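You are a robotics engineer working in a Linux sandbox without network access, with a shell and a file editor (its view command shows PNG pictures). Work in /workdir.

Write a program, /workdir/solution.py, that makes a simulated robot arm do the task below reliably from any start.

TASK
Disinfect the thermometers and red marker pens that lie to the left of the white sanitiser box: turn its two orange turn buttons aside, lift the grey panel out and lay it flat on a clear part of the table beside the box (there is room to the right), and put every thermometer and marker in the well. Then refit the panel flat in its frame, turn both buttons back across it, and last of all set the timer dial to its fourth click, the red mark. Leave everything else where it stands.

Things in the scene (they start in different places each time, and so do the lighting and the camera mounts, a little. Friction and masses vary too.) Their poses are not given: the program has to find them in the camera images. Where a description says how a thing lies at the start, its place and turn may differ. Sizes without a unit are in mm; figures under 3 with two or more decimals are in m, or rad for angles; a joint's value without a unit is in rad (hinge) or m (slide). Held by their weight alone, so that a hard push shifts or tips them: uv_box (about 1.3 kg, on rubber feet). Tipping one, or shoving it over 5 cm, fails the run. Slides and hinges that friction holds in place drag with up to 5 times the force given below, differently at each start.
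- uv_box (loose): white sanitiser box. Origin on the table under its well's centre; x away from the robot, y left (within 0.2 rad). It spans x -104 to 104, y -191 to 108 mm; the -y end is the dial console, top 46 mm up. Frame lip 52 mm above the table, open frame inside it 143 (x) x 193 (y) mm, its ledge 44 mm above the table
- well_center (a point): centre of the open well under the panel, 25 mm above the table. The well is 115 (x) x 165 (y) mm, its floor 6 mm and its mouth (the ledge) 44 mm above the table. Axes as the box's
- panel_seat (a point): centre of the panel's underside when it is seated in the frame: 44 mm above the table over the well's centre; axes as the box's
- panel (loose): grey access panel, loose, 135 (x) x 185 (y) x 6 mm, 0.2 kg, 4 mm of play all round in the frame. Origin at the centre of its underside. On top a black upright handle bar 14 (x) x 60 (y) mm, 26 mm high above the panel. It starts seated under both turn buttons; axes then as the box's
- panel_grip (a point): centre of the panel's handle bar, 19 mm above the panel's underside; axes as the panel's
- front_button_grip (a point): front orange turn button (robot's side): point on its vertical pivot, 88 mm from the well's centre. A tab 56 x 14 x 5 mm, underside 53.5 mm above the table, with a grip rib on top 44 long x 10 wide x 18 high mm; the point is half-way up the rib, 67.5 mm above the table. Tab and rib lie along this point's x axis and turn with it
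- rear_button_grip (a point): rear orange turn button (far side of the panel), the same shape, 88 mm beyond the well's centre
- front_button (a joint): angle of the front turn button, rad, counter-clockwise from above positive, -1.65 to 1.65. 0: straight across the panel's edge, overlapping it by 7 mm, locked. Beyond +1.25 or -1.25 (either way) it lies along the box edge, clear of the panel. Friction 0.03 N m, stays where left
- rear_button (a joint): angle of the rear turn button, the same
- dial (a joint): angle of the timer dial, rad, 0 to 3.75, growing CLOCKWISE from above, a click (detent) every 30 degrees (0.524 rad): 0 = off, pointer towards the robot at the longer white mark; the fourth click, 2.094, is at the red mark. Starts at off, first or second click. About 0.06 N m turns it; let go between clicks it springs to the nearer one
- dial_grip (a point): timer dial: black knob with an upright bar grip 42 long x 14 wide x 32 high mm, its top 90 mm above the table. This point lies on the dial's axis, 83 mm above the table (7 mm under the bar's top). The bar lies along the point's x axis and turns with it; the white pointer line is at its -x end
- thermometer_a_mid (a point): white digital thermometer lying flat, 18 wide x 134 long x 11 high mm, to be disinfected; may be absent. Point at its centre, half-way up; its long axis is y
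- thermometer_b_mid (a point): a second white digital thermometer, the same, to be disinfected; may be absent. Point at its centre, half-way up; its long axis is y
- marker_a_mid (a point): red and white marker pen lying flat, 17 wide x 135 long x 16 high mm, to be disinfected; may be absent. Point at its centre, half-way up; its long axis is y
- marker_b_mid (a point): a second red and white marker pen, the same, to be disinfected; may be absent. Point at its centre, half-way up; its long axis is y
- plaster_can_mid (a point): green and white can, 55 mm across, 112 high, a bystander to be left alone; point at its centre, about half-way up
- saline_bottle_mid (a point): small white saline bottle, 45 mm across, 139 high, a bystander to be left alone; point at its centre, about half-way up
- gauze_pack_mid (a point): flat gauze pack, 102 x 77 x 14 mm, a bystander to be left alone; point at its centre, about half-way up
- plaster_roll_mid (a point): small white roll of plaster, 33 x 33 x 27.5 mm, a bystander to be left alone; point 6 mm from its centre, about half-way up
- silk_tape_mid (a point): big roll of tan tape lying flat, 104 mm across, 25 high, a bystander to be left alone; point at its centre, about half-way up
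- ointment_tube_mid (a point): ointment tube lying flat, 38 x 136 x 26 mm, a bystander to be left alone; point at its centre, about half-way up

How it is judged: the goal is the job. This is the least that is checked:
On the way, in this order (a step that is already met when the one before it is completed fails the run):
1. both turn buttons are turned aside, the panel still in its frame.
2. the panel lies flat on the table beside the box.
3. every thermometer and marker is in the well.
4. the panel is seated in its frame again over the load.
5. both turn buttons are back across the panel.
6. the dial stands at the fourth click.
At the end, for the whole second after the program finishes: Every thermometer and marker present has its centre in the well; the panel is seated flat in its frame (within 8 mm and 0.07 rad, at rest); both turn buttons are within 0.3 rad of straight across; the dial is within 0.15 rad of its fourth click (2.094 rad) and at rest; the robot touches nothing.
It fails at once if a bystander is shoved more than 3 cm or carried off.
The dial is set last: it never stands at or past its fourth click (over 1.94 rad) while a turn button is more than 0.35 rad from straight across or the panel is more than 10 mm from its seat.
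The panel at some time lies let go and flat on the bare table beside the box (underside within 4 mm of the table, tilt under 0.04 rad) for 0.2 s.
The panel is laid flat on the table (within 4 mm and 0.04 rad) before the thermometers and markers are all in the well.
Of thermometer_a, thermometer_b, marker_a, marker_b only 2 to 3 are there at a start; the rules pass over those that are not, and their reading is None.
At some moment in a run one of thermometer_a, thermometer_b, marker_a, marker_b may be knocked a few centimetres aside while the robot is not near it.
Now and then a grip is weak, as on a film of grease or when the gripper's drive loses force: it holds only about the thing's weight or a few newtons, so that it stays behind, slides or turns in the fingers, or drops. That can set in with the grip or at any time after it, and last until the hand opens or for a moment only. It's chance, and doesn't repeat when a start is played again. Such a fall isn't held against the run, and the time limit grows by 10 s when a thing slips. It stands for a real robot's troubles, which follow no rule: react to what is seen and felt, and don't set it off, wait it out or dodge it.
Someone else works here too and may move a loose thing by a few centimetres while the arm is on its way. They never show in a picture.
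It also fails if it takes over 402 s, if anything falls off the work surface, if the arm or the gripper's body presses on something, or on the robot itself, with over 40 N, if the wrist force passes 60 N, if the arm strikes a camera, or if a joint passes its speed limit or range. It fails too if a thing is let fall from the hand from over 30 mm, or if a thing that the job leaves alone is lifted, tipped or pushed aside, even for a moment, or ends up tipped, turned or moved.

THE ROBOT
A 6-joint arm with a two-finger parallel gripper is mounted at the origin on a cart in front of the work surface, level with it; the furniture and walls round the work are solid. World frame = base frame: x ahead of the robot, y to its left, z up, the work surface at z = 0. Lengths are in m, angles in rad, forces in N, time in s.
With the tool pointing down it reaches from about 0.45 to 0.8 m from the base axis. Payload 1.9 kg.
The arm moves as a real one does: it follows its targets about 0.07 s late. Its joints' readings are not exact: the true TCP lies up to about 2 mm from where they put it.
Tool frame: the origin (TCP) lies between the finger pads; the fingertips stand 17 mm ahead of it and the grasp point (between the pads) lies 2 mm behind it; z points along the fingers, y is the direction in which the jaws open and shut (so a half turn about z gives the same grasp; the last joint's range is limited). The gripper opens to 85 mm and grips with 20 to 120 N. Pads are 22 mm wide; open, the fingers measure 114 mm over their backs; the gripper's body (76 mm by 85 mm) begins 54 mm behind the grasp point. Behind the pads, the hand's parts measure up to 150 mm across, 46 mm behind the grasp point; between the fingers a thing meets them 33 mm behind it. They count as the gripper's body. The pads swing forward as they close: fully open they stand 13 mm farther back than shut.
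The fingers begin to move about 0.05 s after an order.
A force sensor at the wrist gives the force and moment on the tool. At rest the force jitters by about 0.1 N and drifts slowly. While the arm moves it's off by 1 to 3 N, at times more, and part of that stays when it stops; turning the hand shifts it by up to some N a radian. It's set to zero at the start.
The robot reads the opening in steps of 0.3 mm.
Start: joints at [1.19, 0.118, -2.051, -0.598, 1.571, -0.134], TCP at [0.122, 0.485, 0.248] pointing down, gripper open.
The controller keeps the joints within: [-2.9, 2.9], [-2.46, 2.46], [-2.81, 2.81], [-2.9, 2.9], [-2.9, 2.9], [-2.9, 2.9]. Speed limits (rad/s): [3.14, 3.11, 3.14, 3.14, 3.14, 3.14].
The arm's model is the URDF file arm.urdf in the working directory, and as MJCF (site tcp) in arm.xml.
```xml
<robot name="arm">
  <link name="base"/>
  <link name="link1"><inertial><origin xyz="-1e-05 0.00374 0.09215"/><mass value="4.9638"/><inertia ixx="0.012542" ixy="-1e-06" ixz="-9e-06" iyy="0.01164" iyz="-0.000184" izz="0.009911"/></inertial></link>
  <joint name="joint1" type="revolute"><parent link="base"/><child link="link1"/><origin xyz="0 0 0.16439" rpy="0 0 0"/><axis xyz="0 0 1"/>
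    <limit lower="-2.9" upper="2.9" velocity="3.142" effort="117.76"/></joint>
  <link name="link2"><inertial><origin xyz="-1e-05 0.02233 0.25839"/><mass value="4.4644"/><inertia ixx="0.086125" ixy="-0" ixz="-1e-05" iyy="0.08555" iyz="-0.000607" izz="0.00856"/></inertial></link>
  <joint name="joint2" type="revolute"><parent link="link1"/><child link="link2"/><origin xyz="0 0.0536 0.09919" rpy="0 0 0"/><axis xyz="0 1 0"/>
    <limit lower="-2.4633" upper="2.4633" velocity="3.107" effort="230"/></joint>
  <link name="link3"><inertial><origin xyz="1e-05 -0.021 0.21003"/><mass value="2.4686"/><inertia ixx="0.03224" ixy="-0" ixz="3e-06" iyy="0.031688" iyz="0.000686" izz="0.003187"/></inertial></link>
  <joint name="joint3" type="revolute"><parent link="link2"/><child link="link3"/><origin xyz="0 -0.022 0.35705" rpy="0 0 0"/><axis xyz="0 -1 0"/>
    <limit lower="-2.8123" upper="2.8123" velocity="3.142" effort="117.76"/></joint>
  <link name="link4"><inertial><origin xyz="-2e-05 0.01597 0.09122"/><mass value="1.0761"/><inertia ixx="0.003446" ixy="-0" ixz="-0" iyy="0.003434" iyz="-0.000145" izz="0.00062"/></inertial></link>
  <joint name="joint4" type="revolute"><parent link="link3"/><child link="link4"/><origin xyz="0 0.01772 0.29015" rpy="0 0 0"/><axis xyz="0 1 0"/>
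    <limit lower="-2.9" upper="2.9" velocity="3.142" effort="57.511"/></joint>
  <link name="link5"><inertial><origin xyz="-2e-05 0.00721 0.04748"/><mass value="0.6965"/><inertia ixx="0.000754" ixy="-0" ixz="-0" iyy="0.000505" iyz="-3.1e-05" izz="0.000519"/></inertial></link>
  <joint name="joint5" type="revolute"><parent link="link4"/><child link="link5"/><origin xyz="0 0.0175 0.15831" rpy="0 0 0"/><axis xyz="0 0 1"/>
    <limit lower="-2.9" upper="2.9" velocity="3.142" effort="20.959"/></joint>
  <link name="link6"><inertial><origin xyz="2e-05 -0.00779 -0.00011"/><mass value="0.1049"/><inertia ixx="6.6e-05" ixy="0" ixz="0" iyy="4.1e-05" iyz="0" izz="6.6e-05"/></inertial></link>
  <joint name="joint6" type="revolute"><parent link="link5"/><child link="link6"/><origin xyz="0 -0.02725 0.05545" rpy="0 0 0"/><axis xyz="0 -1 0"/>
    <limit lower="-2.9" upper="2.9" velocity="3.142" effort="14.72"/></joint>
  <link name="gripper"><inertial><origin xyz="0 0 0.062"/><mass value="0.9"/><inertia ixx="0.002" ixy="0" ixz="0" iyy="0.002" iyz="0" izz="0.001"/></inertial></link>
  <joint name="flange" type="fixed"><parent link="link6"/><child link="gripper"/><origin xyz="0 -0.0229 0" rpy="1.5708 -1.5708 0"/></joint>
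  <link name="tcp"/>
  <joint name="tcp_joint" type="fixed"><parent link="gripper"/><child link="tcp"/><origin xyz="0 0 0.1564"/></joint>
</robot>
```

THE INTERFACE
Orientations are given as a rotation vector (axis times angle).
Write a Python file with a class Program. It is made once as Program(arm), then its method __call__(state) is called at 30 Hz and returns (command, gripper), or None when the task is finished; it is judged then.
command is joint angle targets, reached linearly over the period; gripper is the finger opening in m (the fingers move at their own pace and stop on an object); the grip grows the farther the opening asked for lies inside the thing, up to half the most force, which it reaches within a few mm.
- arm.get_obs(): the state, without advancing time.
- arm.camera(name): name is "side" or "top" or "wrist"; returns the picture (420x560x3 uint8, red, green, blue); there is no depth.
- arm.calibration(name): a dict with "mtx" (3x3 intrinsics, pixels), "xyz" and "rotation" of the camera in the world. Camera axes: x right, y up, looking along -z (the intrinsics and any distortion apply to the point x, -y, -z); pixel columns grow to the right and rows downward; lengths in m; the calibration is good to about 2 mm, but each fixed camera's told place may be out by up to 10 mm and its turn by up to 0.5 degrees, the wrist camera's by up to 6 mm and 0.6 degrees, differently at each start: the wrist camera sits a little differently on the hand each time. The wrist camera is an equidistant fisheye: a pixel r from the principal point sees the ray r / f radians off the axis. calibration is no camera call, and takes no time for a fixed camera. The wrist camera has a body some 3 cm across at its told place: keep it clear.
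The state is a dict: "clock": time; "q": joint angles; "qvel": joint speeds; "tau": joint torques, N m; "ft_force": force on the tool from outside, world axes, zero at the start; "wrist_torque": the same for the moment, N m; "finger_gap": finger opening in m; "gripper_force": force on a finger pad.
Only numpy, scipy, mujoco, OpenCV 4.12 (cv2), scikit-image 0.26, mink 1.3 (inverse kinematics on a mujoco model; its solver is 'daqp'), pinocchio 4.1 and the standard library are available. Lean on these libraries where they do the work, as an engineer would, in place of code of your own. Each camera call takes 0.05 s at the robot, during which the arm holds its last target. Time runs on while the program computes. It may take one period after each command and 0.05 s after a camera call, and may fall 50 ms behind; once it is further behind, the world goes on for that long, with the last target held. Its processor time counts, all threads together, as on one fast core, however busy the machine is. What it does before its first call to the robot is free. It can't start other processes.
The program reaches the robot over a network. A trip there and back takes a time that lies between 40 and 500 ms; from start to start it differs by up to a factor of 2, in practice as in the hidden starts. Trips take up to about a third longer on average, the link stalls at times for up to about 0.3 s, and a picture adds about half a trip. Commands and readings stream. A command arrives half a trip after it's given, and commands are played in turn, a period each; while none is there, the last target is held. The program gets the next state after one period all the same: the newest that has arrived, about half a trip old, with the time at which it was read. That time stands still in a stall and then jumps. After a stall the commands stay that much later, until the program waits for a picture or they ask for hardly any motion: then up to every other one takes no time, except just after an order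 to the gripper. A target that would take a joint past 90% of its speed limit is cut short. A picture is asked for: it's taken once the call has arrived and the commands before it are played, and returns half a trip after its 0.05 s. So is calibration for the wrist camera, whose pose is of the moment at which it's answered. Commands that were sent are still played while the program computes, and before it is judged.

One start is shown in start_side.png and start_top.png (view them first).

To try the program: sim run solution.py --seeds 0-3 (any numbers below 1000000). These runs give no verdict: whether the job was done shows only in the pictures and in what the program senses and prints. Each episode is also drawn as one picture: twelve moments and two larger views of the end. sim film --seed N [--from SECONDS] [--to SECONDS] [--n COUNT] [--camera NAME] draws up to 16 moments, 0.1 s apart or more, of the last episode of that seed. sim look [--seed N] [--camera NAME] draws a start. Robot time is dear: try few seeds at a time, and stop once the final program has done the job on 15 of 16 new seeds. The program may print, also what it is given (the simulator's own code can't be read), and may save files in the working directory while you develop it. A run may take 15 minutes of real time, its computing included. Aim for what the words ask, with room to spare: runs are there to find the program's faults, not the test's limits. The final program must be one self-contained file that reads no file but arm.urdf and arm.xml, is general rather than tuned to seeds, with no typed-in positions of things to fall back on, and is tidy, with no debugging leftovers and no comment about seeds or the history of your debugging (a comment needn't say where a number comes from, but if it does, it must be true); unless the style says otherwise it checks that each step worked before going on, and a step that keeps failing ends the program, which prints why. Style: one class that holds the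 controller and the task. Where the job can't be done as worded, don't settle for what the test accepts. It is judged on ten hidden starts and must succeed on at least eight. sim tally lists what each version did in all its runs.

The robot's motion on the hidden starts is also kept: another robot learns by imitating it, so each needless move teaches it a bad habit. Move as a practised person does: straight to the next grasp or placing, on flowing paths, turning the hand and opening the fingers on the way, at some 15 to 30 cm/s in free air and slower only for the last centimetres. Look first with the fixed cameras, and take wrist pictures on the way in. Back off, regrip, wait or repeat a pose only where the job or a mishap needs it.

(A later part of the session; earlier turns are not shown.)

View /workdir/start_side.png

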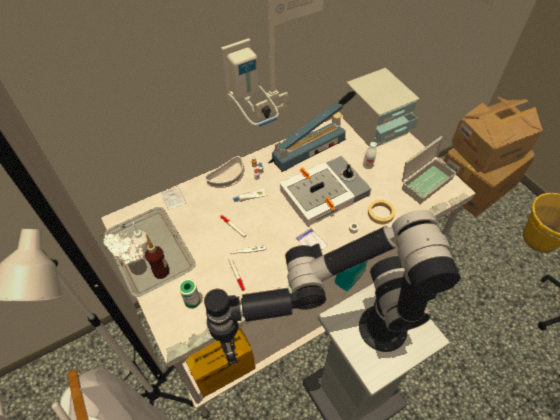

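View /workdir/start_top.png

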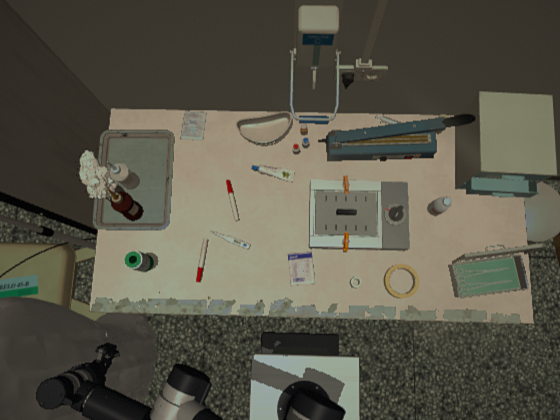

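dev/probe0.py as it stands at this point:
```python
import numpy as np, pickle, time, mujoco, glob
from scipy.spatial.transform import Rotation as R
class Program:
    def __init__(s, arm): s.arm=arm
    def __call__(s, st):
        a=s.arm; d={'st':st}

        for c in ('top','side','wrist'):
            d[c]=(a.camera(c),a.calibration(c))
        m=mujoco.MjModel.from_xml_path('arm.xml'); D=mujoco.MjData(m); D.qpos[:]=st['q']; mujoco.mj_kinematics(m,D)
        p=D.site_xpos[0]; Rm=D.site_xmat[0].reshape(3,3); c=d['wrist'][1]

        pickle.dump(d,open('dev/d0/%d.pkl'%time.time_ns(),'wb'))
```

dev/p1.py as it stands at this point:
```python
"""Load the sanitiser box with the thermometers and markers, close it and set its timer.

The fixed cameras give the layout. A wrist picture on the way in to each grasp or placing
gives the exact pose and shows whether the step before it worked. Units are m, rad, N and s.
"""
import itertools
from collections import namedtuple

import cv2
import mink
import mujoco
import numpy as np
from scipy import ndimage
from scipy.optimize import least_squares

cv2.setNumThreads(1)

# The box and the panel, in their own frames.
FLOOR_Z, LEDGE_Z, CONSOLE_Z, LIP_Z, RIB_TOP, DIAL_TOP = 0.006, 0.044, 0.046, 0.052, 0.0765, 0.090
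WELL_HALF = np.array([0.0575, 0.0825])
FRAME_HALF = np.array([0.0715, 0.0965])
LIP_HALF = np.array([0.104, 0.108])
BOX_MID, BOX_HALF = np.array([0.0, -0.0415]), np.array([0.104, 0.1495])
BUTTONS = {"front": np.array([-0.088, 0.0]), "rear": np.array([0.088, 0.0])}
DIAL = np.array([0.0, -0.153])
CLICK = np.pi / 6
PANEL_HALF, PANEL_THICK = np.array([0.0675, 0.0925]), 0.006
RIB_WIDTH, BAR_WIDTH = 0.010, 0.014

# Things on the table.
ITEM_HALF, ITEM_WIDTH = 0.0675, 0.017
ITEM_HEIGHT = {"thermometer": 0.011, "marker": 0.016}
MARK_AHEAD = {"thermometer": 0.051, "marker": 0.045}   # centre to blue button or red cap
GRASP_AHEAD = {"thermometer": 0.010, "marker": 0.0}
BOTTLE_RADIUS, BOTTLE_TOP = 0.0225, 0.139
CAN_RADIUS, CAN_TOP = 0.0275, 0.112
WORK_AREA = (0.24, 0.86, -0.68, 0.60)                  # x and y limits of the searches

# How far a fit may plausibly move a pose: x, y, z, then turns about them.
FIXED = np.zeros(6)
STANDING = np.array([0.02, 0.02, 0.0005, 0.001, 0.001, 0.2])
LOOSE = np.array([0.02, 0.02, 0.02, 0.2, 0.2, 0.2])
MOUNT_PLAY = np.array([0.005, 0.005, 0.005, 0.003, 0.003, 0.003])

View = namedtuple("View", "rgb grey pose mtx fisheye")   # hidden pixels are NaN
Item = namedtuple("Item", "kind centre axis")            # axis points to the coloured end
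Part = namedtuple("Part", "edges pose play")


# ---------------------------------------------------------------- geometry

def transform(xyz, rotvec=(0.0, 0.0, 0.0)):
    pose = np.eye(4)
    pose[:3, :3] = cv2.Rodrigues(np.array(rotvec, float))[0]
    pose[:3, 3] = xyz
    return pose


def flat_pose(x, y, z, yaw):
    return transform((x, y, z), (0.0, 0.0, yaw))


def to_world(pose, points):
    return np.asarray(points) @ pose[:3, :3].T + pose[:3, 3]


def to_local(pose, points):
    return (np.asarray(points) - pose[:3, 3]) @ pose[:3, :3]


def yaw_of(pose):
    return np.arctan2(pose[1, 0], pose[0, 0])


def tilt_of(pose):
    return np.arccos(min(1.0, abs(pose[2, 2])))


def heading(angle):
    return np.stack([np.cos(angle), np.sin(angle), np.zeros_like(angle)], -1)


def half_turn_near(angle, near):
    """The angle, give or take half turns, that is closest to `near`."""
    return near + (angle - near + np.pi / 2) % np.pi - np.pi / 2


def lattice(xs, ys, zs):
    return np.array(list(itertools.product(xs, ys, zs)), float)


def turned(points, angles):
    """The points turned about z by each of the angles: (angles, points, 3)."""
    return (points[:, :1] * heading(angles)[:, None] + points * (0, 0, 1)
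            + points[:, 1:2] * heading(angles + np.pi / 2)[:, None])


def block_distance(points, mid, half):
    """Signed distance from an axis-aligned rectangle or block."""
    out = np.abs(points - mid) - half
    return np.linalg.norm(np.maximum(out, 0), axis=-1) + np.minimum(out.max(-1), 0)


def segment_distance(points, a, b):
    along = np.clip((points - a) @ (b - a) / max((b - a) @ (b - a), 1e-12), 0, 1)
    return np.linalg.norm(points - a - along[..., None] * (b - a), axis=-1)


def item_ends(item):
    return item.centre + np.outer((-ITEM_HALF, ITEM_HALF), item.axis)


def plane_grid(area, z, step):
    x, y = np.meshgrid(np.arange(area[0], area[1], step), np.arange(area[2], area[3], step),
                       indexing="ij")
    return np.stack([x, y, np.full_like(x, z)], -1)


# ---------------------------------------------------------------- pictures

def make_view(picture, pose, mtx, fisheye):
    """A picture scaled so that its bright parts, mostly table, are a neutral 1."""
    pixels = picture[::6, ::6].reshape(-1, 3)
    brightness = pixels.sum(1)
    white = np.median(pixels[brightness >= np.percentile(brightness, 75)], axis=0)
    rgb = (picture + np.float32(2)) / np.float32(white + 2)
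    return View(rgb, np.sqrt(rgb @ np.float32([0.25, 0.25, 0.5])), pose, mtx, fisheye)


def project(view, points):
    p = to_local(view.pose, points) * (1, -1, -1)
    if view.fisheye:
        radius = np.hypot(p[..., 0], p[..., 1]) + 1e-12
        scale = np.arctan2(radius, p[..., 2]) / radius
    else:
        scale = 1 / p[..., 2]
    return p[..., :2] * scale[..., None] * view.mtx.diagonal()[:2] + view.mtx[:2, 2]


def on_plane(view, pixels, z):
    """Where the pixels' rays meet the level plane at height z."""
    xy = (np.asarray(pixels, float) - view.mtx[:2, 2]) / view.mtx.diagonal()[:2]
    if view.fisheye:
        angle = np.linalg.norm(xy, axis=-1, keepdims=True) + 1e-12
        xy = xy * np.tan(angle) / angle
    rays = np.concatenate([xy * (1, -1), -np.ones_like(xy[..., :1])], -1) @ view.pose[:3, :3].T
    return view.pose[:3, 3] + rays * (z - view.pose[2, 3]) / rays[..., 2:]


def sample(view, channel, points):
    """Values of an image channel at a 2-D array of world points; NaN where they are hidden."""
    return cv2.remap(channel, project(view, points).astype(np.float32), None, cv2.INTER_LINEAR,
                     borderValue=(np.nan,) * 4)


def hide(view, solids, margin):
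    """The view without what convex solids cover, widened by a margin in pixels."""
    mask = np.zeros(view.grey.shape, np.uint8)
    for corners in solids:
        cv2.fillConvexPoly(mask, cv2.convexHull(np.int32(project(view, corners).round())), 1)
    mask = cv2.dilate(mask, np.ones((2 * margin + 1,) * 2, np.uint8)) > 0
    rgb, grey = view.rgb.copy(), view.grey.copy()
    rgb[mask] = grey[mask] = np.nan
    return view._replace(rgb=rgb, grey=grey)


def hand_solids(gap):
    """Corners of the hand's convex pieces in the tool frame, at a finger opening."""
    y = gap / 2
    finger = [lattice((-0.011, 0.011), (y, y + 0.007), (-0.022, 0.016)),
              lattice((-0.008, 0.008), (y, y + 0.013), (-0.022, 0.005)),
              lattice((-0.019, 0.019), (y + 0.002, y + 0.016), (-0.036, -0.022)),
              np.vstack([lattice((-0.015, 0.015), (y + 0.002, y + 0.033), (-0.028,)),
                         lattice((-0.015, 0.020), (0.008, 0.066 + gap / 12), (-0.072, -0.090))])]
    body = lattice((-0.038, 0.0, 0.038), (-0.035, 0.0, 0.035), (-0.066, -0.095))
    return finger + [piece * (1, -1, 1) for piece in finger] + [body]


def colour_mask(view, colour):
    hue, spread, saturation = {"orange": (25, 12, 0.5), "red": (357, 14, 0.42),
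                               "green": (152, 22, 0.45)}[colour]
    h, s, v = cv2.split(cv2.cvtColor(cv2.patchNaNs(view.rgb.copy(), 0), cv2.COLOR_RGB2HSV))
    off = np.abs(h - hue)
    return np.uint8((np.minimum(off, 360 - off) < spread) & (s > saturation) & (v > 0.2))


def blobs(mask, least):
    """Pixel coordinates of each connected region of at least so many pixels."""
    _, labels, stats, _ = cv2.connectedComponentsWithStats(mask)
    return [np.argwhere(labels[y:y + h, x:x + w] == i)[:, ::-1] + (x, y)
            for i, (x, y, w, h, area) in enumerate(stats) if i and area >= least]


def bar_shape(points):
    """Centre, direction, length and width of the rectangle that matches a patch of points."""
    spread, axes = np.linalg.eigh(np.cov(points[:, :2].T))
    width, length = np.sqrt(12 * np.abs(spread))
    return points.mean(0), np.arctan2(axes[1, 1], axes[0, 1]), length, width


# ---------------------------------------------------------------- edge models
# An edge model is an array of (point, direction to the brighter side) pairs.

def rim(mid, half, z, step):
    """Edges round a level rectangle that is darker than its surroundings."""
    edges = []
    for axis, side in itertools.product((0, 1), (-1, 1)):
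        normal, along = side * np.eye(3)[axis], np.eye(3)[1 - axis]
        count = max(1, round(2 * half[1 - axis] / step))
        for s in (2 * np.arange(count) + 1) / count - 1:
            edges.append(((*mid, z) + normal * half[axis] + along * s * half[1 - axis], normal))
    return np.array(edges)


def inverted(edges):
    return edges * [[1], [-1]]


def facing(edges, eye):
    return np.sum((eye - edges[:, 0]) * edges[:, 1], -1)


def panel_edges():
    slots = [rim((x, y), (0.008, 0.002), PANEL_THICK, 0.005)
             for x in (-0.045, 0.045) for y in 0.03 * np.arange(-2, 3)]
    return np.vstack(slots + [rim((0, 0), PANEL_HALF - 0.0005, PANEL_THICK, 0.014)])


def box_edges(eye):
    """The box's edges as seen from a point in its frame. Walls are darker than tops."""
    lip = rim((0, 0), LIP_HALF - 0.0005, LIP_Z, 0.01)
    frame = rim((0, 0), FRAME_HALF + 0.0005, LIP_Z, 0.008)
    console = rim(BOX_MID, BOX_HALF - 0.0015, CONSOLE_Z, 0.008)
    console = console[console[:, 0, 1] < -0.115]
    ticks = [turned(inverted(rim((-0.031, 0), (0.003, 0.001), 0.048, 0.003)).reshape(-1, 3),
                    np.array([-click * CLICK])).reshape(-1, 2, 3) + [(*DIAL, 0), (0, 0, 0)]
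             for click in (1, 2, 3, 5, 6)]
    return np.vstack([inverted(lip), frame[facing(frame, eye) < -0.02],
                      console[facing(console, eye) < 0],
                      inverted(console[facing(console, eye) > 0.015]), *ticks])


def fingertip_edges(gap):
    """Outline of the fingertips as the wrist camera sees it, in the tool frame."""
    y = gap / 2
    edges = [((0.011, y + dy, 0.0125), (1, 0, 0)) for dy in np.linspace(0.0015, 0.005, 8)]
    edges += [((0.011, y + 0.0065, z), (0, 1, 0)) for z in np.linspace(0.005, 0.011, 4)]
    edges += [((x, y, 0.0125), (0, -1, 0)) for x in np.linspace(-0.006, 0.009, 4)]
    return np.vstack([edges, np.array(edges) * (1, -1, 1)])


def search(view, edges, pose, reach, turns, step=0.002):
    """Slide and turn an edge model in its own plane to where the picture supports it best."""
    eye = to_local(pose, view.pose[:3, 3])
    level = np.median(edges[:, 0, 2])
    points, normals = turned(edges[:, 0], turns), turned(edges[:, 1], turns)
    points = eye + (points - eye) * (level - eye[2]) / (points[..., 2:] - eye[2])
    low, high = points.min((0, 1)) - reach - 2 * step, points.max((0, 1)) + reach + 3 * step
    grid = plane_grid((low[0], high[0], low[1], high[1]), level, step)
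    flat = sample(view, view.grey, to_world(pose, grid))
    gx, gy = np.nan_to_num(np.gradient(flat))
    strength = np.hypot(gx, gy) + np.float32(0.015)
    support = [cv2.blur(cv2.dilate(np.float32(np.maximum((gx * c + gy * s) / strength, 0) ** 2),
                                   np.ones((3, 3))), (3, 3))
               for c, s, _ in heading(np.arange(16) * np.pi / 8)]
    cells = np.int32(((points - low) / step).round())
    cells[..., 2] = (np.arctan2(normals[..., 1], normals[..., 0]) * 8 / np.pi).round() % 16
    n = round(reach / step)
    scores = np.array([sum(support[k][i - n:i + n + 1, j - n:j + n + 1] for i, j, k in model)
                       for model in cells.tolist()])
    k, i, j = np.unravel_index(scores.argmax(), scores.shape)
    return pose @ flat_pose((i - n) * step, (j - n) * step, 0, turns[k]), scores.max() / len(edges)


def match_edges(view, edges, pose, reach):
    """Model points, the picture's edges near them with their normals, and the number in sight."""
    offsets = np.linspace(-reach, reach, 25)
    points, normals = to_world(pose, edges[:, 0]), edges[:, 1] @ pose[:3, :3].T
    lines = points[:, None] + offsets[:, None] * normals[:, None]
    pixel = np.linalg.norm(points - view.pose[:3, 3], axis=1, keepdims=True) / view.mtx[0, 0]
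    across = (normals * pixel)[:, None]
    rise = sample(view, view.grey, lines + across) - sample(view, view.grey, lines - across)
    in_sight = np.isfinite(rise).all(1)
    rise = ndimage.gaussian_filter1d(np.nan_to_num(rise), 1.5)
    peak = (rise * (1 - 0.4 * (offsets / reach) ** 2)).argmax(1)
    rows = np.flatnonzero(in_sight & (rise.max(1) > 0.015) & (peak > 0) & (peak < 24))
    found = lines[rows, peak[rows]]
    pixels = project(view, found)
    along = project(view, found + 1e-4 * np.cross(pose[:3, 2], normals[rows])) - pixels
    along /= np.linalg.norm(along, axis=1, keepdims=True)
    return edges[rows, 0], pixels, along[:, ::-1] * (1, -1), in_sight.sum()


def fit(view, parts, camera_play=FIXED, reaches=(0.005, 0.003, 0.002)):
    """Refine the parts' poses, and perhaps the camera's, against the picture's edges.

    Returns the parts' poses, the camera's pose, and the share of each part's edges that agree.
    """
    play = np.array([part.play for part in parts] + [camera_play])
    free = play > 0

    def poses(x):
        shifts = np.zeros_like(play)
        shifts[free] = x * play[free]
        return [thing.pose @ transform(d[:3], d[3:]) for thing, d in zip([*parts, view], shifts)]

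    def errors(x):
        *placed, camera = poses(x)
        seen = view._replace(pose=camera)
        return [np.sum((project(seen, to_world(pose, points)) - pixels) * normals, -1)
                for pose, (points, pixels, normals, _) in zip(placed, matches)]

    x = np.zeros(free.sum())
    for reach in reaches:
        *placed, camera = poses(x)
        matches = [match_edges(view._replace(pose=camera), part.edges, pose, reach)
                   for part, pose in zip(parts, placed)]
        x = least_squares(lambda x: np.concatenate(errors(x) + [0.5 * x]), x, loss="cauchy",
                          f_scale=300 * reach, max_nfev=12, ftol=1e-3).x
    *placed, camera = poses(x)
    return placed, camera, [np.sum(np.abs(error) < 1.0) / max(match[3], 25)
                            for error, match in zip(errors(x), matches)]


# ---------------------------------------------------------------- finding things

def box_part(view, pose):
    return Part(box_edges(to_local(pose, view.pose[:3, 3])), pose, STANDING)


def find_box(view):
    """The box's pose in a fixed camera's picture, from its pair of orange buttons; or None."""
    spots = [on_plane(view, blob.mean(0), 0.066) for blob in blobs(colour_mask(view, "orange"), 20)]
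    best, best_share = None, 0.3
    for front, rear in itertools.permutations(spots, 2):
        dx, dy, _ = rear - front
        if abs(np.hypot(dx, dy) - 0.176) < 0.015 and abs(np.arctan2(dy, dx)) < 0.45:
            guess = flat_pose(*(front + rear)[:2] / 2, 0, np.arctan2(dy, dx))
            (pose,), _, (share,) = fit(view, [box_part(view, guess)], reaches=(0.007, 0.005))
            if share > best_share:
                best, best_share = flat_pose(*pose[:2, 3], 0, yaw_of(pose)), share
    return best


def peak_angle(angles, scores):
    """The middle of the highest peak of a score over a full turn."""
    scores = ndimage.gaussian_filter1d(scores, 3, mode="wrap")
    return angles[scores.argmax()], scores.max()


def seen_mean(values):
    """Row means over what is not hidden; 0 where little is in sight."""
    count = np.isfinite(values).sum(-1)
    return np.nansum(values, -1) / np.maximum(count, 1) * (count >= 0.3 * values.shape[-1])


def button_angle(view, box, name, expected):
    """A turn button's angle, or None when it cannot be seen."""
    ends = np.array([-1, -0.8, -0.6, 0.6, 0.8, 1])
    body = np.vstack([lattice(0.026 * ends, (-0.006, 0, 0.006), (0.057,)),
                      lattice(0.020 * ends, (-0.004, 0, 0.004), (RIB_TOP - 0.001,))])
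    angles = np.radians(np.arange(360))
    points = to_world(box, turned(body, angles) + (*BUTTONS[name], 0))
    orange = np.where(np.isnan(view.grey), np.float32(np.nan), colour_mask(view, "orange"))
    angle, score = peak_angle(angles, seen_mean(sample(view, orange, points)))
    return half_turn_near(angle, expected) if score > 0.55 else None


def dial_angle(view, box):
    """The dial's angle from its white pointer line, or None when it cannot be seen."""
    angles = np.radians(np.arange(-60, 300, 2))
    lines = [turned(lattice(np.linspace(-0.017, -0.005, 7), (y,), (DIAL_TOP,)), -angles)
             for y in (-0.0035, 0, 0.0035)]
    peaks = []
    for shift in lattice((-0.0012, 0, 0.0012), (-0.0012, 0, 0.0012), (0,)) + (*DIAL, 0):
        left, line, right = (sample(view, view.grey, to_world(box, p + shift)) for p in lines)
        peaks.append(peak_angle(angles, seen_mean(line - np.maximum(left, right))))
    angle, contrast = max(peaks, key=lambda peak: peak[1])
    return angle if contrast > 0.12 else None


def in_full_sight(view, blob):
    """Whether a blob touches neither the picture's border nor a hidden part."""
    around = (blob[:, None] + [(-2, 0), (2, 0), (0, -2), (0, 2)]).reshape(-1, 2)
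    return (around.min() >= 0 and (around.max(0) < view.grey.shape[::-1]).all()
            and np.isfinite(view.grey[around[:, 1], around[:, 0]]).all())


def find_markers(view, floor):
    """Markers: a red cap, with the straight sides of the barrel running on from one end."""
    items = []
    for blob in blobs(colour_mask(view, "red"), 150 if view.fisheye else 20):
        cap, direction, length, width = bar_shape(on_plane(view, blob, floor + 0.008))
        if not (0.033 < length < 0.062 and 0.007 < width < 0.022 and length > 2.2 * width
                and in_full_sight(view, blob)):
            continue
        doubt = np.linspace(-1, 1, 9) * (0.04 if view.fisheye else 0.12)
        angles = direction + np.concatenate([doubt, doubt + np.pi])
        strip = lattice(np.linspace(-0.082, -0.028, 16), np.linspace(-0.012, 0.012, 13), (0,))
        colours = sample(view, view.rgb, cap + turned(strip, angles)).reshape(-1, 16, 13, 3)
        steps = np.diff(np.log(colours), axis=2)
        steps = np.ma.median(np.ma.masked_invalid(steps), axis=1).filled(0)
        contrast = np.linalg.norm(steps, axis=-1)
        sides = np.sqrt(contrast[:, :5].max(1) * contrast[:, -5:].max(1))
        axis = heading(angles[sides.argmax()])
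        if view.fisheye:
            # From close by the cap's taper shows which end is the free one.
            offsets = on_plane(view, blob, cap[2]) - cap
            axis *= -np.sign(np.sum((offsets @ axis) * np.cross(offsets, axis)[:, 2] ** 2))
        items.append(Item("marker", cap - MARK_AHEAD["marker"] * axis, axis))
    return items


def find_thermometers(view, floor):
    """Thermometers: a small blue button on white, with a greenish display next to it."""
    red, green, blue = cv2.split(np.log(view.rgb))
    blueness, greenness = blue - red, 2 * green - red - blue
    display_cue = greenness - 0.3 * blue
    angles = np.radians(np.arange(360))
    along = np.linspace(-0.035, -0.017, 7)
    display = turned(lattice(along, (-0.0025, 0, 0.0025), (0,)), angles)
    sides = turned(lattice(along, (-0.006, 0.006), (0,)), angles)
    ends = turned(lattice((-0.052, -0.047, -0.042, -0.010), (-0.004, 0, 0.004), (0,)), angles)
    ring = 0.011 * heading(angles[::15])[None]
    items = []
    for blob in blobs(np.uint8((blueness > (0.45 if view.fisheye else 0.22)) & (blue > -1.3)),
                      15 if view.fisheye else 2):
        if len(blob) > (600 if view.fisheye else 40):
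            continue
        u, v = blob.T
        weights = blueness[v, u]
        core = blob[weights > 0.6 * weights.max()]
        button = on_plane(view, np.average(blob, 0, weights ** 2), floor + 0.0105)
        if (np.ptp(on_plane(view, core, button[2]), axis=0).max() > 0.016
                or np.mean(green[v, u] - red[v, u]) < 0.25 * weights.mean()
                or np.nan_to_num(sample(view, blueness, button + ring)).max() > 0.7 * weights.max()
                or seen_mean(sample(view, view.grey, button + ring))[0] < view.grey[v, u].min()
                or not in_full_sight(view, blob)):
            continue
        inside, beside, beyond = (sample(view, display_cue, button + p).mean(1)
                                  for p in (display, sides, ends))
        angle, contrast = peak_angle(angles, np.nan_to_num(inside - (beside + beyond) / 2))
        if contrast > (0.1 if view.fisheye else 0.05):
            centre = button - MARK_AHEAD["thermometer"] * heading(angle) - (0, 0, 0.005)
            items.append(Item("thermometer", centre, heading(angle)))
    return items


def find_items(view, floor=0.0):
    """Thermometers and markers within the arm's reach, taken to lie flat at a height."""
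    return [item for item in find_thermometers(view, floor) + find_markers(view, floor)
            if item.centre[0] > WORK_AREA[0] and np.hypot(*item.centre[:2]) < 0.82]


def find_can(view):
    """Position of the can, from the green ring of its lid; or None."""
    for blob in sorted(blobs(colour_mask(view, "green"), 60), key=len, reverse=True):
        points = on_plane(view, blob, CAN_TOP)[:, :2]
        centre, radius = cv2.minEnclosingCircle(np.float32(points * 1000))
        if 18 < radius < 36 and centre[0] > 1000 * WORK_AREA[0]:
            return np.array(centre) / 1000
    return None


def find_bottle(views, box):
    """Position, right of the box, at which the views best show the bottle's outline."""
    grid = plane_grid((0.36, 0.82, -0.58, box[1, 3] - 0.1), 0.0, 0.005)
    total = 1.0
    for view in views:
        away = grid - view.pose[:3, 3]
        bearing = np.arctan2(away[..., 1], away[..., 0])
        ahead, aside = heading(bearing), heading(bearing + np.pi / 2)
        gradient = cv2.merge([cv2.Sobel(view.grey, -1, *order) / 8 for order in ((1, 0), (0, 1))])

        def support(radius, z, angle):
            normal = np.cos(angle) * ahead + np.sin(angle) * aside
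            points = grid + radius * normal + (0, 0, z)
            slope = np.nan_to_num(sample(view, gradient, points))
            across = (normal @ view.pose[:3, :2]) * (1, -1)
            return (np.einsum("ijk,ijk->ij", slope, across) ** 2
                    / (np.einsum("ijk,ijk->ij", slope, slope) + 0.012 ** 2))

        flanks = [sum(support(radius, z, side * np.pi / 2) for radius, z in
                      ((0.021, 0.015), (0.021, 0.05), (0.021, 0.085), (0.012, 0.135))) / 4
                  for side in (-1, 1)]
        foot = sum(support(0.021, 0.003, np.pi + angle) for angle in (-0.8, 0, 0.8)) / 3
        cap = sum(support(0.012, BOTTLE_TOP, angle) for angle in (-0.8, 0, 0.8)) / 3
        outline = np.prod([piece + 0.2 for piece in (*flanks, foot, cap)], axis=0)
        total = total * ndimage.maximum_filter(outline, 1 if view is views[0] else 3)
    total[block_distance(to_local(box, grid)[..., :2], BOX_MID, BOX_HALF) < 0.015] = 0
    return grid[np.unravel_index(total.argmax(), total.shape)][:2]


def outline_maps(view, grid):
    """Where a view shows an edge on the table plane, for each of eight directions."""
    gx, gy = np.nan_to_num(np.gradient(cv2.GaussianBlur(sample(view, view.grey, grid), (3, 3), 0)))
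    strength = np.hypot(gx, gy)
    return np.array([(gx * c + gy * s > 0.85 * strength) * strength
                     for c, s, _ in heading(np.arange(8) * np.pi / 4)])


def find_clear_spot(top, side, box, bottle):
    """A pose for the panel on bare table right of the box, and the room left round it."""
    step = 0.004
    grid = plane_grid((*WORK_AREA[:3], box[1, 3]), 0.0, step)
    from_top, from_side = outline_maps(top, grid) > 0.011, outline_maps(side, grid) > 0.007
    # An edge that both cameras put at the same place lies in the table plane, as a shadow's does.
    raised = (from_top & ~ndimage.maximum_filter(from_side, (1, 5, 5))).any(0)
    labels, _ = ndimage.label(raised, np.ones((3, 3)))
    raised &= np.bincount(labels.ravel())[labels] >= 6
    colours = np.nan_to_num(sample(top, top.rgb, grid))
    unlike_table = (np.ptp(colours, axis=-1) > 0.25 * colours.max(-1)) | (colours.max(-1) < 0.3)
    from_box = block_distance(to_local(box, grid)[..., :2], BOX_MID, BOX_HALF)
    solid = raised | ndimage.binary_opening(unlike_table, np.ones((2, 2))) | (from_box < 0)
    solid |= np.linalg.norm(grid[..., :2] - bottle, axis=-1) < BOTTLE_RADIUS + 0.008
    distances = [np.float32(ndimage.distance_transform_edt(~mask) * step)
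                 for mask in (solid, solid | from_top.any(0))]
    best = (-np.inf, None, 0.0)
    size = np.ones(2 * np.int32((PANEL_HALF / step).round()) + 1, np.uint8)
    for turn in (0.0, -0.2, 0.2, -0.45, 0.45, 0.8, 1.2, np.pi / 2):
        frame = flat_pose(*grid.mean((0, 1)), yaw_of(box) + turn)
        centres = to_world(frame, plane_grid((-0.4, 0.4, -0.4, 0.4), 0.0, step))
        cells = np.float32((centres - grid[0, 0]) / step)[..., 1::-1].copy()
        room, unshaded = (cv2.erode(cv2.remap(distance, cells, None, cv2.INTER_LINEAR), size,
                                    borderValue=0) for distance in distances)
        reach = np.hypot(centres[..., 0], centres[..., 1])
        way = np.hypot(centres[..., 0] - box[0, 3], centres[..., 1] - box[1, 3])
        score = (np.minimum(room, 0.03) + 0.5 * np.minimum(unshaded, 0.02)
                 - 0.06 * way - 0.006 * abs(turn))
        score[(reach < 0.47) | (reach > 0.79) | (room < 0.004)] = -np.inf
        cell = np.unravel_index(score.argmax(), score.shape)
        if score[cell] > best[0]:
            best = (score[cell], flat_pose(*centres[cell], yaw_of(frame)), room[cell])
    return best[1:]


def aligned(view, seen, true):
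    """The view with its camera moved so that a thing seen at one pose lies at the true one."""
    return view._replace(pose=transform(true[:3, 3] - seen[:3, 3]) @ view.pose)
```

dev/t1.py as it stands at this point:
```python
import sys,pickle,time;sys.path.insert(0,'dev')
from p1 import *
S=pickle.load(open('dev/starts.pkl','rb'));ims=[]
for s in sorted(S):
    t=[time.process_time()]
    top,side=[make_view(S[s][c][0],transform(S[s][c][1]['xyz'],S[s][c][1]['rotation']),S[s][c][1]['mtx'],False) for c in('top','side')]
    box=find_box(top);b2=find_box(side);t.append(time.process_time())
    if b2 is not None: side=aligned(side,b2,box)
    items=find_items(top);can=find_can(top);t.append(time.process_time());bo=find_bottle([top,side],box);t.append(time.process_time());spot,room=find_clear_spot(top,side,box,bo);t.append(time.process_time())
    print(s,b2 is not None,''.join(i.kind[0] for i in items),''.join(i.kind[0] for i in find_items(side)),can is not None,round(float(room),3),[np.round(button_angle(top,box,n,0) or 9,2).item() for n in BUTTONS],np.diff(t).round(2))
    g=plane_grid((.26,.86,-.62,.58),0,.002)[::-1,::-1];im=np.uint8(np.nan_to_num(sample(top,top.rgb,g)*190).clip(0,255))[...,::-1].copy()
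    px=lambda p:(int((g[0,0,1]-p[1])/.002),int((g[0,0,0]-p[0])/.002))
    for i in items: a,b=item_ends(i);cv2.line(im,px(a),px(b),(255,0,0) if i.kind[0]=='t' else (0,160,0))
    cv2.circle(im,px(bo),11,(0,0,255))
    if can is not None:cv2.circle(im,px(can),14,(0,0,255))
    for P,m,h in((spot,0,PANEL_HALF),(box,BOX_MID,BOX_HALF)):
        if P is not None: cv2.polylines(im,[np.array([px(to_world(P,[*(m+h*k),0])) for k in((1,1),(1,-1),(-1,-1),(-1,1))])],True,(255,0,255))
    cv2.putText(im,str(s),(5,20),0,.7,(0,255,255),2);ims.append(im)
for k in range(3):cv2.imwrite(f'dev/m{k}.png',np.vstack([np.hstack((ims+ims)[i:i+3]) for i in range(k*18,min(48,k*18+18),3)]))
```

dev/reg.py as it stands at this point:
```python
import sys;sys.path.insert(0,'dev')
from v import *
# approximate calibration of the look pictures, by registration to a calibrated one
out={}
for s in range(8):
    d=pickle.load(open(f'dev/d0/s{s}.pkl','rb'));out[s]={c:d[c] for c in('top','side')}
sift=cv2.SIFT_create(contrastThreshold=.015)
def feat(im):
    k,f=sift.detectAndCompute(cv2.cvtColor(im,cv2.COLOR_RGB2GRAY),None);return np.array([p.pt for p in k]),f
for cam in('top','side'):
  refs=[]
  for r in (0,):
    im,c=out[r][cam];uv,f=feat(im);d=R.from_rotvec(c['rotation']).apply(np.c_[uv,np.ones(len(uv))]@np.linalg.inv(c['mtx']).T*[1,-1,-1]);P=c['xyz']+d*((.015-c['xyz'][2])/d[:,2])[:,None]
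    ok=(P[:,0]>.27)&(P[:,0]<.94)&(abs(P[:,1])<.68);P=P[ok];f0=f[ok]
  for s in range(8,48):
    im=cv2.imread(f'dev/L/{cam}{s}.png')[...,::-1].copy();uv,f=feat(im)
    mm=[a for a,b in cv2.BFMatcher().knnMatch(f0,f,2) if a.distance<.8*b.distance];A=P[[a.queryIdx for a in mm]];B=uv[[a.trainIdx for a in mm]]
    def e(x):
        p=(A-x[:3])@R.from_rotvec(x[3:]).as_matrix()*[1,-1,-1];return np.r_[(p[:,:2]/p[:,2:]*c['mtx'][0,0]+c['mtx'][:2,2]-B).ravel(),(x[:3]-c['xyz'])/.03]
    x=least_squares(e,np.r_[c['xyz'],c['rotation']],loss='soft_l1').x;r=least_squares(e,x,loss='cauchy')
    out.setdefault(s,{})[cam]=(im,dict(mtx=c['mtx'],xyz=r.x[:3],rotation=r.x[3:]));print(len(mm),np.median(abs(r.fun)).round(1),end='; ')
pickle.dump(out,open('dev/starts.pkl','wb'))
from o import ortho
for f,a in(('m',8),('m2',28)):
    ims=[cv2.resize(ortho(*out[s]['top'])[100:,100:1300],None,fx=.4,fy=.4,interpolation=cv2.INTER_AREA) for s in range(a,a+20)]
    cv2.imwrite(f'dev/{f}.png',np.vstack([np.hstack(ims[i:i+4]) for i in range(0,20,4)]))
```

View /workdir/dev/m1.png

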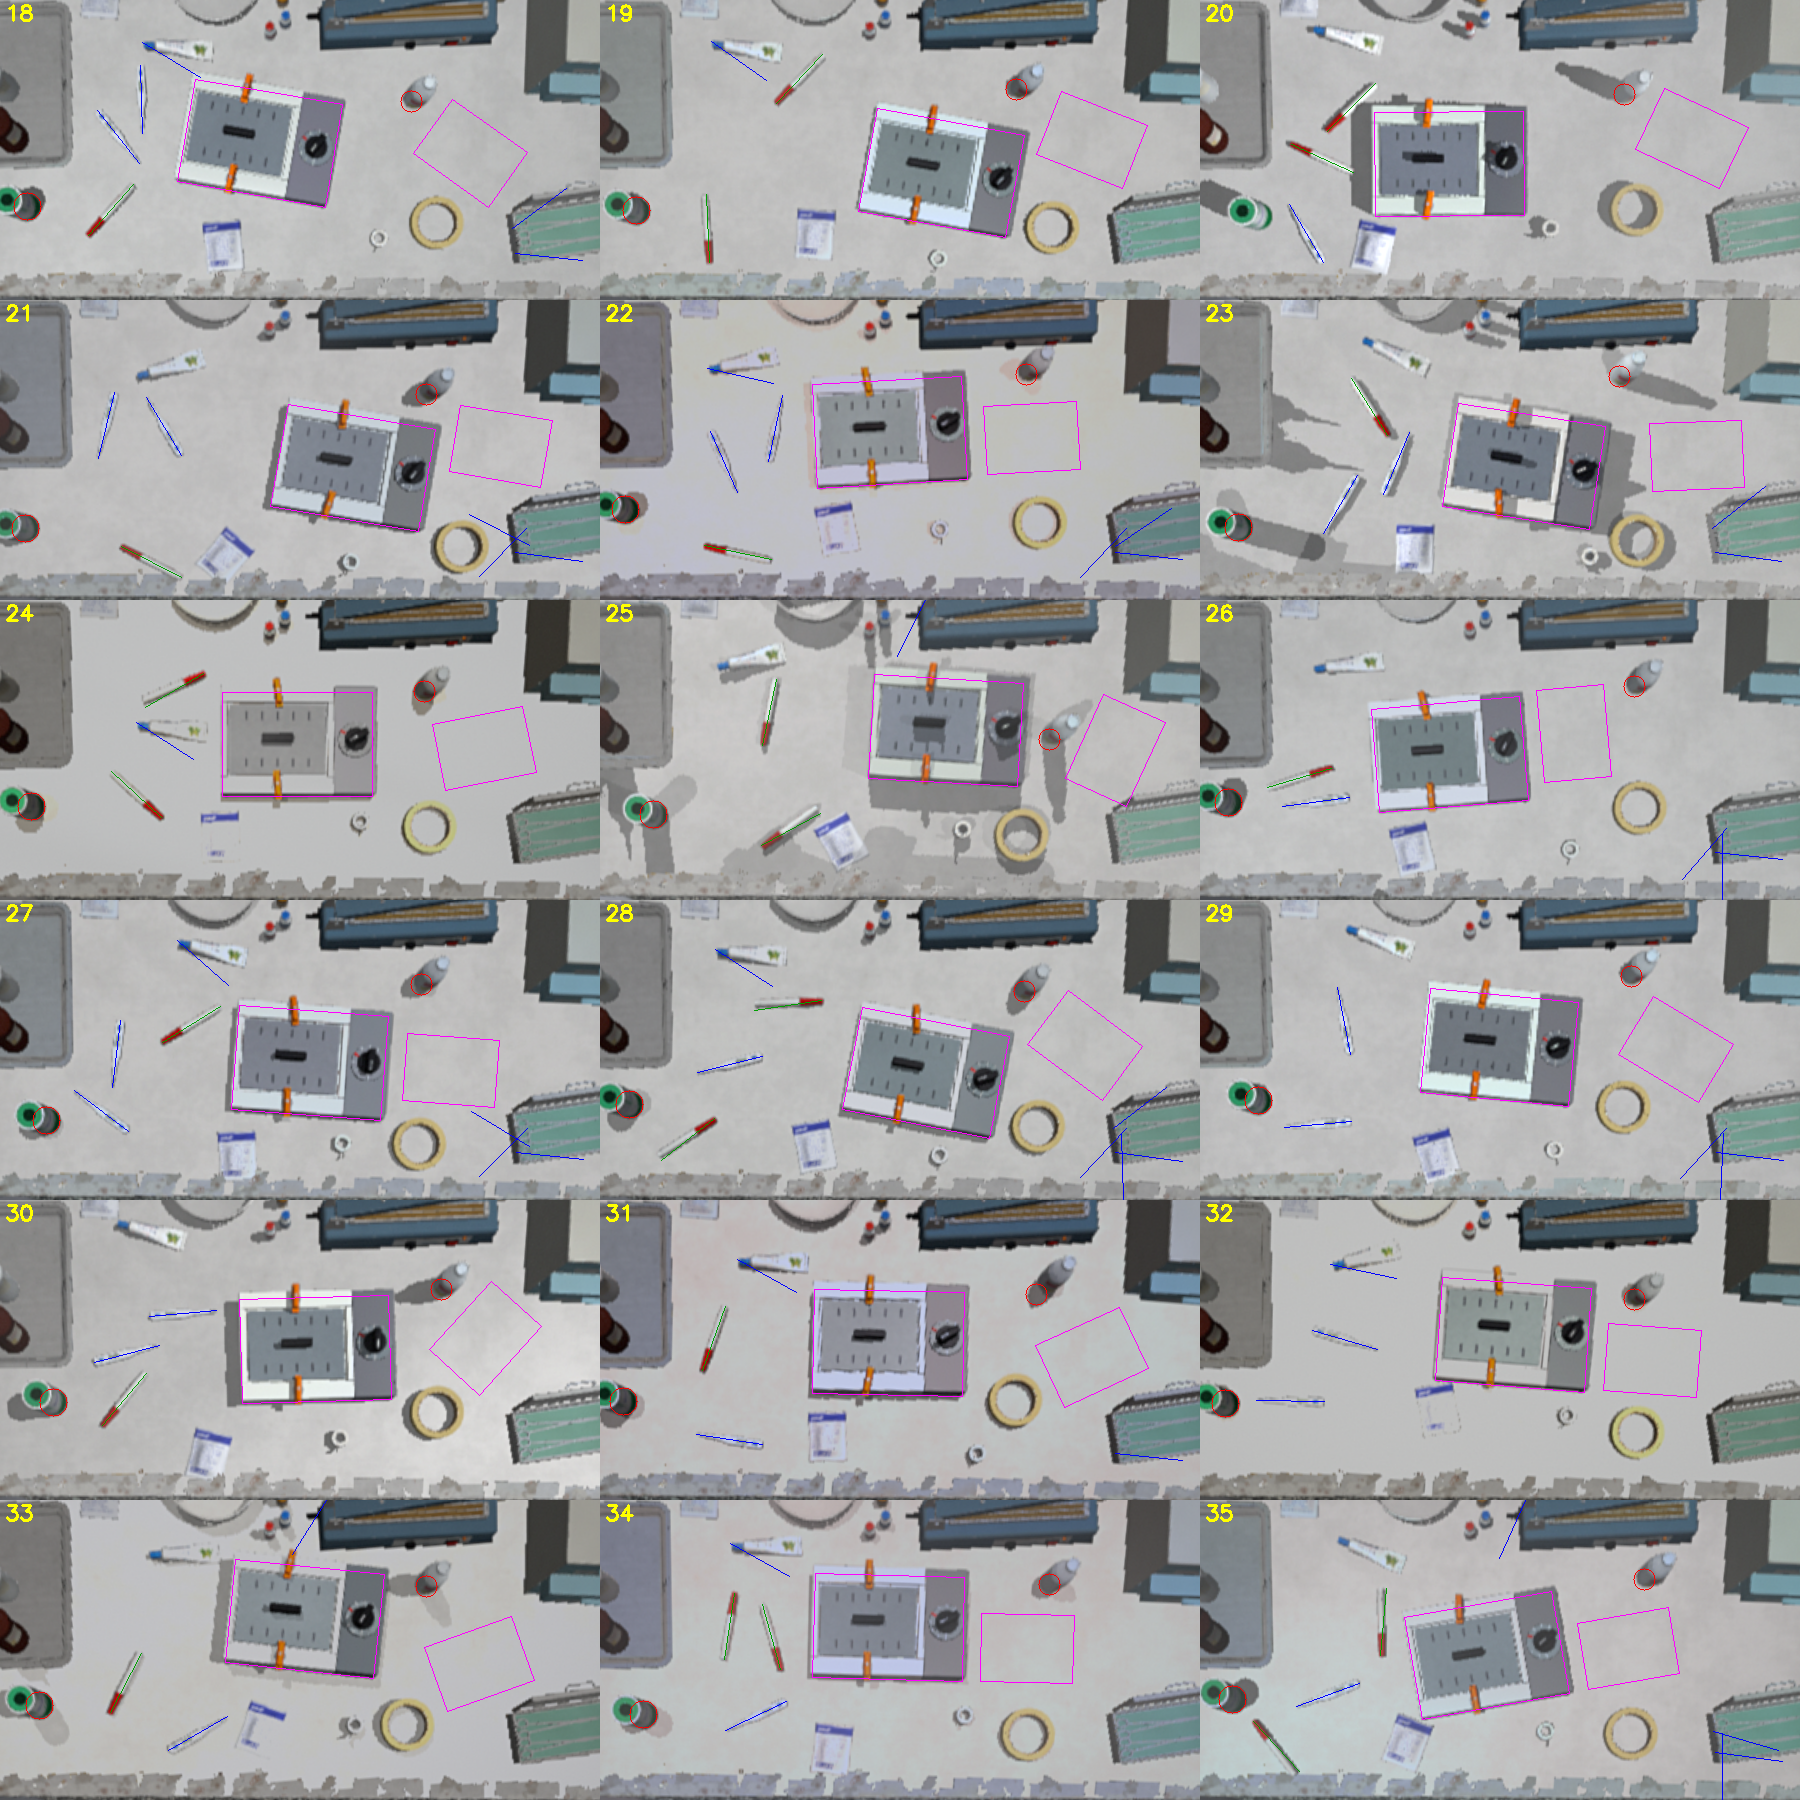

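```bash
cd /workdir; for s in 25 44; do sim run dev/probe0.py --seeds $s | head -1; mv dev/d0/1*.pkl dev/d0/s$s.pkl; done
cat > dev/t2.py <<'E'
import sys,pickle,time
src=open('dev/p1.py').read()
src=src.replace("        if contrast > (0.1","        k=round(np.degrees(angle));F.append([*button[:2],len(blob),weights.max(),contrast,inside[k]-beside[k],inside[k]-beyond[k],np.nanmin(sample(view, view.grey, button + ring)),np.nanmean(sample(view, view.grey, button + ring)),sample(view, view.grey, button + display)[k].mean(),np.ptp(sample(view, greenness, button + display)[k]),weights.sum()*(np.linalg.norm(button-view.pose[:3,3])/view.mtx[0,0]*1e3)**2])\n        if contrast > (0.1")
src=src.replace("    best = (-np.inf, None","    M.append(np.hstack([np.uint8((colours*190).clip(0,255))[::-1,::-1,::-1],np.uint8((np.nan_to_num(sample(side,side.rgb,grid))*190).clip(0,255))[::-1,::-1,::-1],np.uint8(np.dstack([from_top.any(0),raised,solid])*255)[::-1,::-1]])[:,:])\n    best = (-np.inf, None")
F=[];M=[];exec(src)
np.set_printoptions(precision=2,suppress=True,linewidth=200,threshold=100000)
S=pickle.load(open('dev/starts.pkl','rb'))
for s in(25,44): d=pickle.load(open(f'dev/d0/s{s}.pkl','rb'));S[s]={c:d[c] for c in('top','side')}
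pickle.dump(S,open('dev/starts.pkl','wb'))
for s in sorted(S):
    top,side=[make_view(S[s][c][0],transform(S[s][c][1]['xyz'],S[s][c][1]['rotation']),S[s][c][1]['mtx'],False) for c in('top','side')]
    find_items(top)
    if s in(25,44,14,2,10,45):
        box=find_box(top);side=aligned(side,find_box(side),box);print(s,find_clear_spot(top,side,box,find_bottle([top,side],box))[1])
F=np.array(F);F=F[(F[:,0]>.24)&(np.hypot(F[:,0],F[:,1])<.87)]
left=F[:,1]>.03;t=left&(F[:,-1]<150)
for n,m in(('thermo',t),('tube',left&~t),('other',~left)):print(n,m.sum());print(np.percentile(F[m],[0,5,50,95,100],axis=0))
cv2.imwrite('dev/m.png',np.vstack([np.hstack([cv2.resize(m,(960,330),interpolation=0) for m in M[i:i+2]]) for i in(0,2,4)]))
E
python3 dev/t2.py
```

View /workdir/dev/m.png

```text
seed 25: ran (3.08 s)
seed 44: ran (3.06 s)
2 0.01675
10 0.028250698
14 0.0166604
25 0.008267457
44 0.0
45 0.03225817
thermo 67
[[ 0.33  0.2   6.    0.69  0.17  0.17  0.2   0.65  0.95  0.86  0.1  31.47]
 [ 0.35  0.22  6.    0.77  0.2   0.19  0.25  0.77  0.97  0.87  0.11 32.76]
 [ 0.53  0.31  8.    1.03  0.24  0.23  0.3   0.89  1.    0.89  0.16 43.54]
 [ 0.66  0.41 12.    1.38  0.26  0.27  0.35  0.96  1.03  0.91  0.2  58.43]
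 [ 0.71  0.42 24.    1.53  0.29  0.3   0.37  0.97  1.03  0.92  0.21 85.71]]
tube 35
[[  0.6    0.19  27.     1.04   0.03   0.01   0.01   0.56   0.78   0.69   0.02 197.74]
 [  0.71   0.22  27.7    1.15   0.03   0.04   0.02   0.62   0.83   0.75   0.03 222.04]
 [  0.75   0.29  30.     2.15   0.05   0.07   0.06   0.69   0.87   0.83   0.08 350.7 ]
 [  0.79   0.34  33.3    2.53   0.09   0.1    0.12   0.77   0.91   0.91   0.14 408.7 ]
 [  0.8    0.35  35.     3.03   0.11   0.1    0.13   0.85   0.93   0.96   0.16 417.22]]
other 143
[[  0.34  -0.48   2.     0.22   0.05   0.03   0.05   0.51   0.77   0.4    0.04   4.71]
 [  0.35  -0.47   2.     0.23   0.12   0.03   0.18   0.66   0.81   0.55   0.06   5.18]
 [  0.39  -0.46  10.     0.32   0.17   0.13   0.27   0.79   0.85   0.67   0.29  27.62]
 [  0.83   0.01  25.9    2.21   0.5    0.28   0.8    0.85   0.93   0.86   1.13 293.99]
 [  0.85   0.02  28.     2.36   0.59   0.34   0.93   0.88   0.94   0.88   1.21 310.98]]
```

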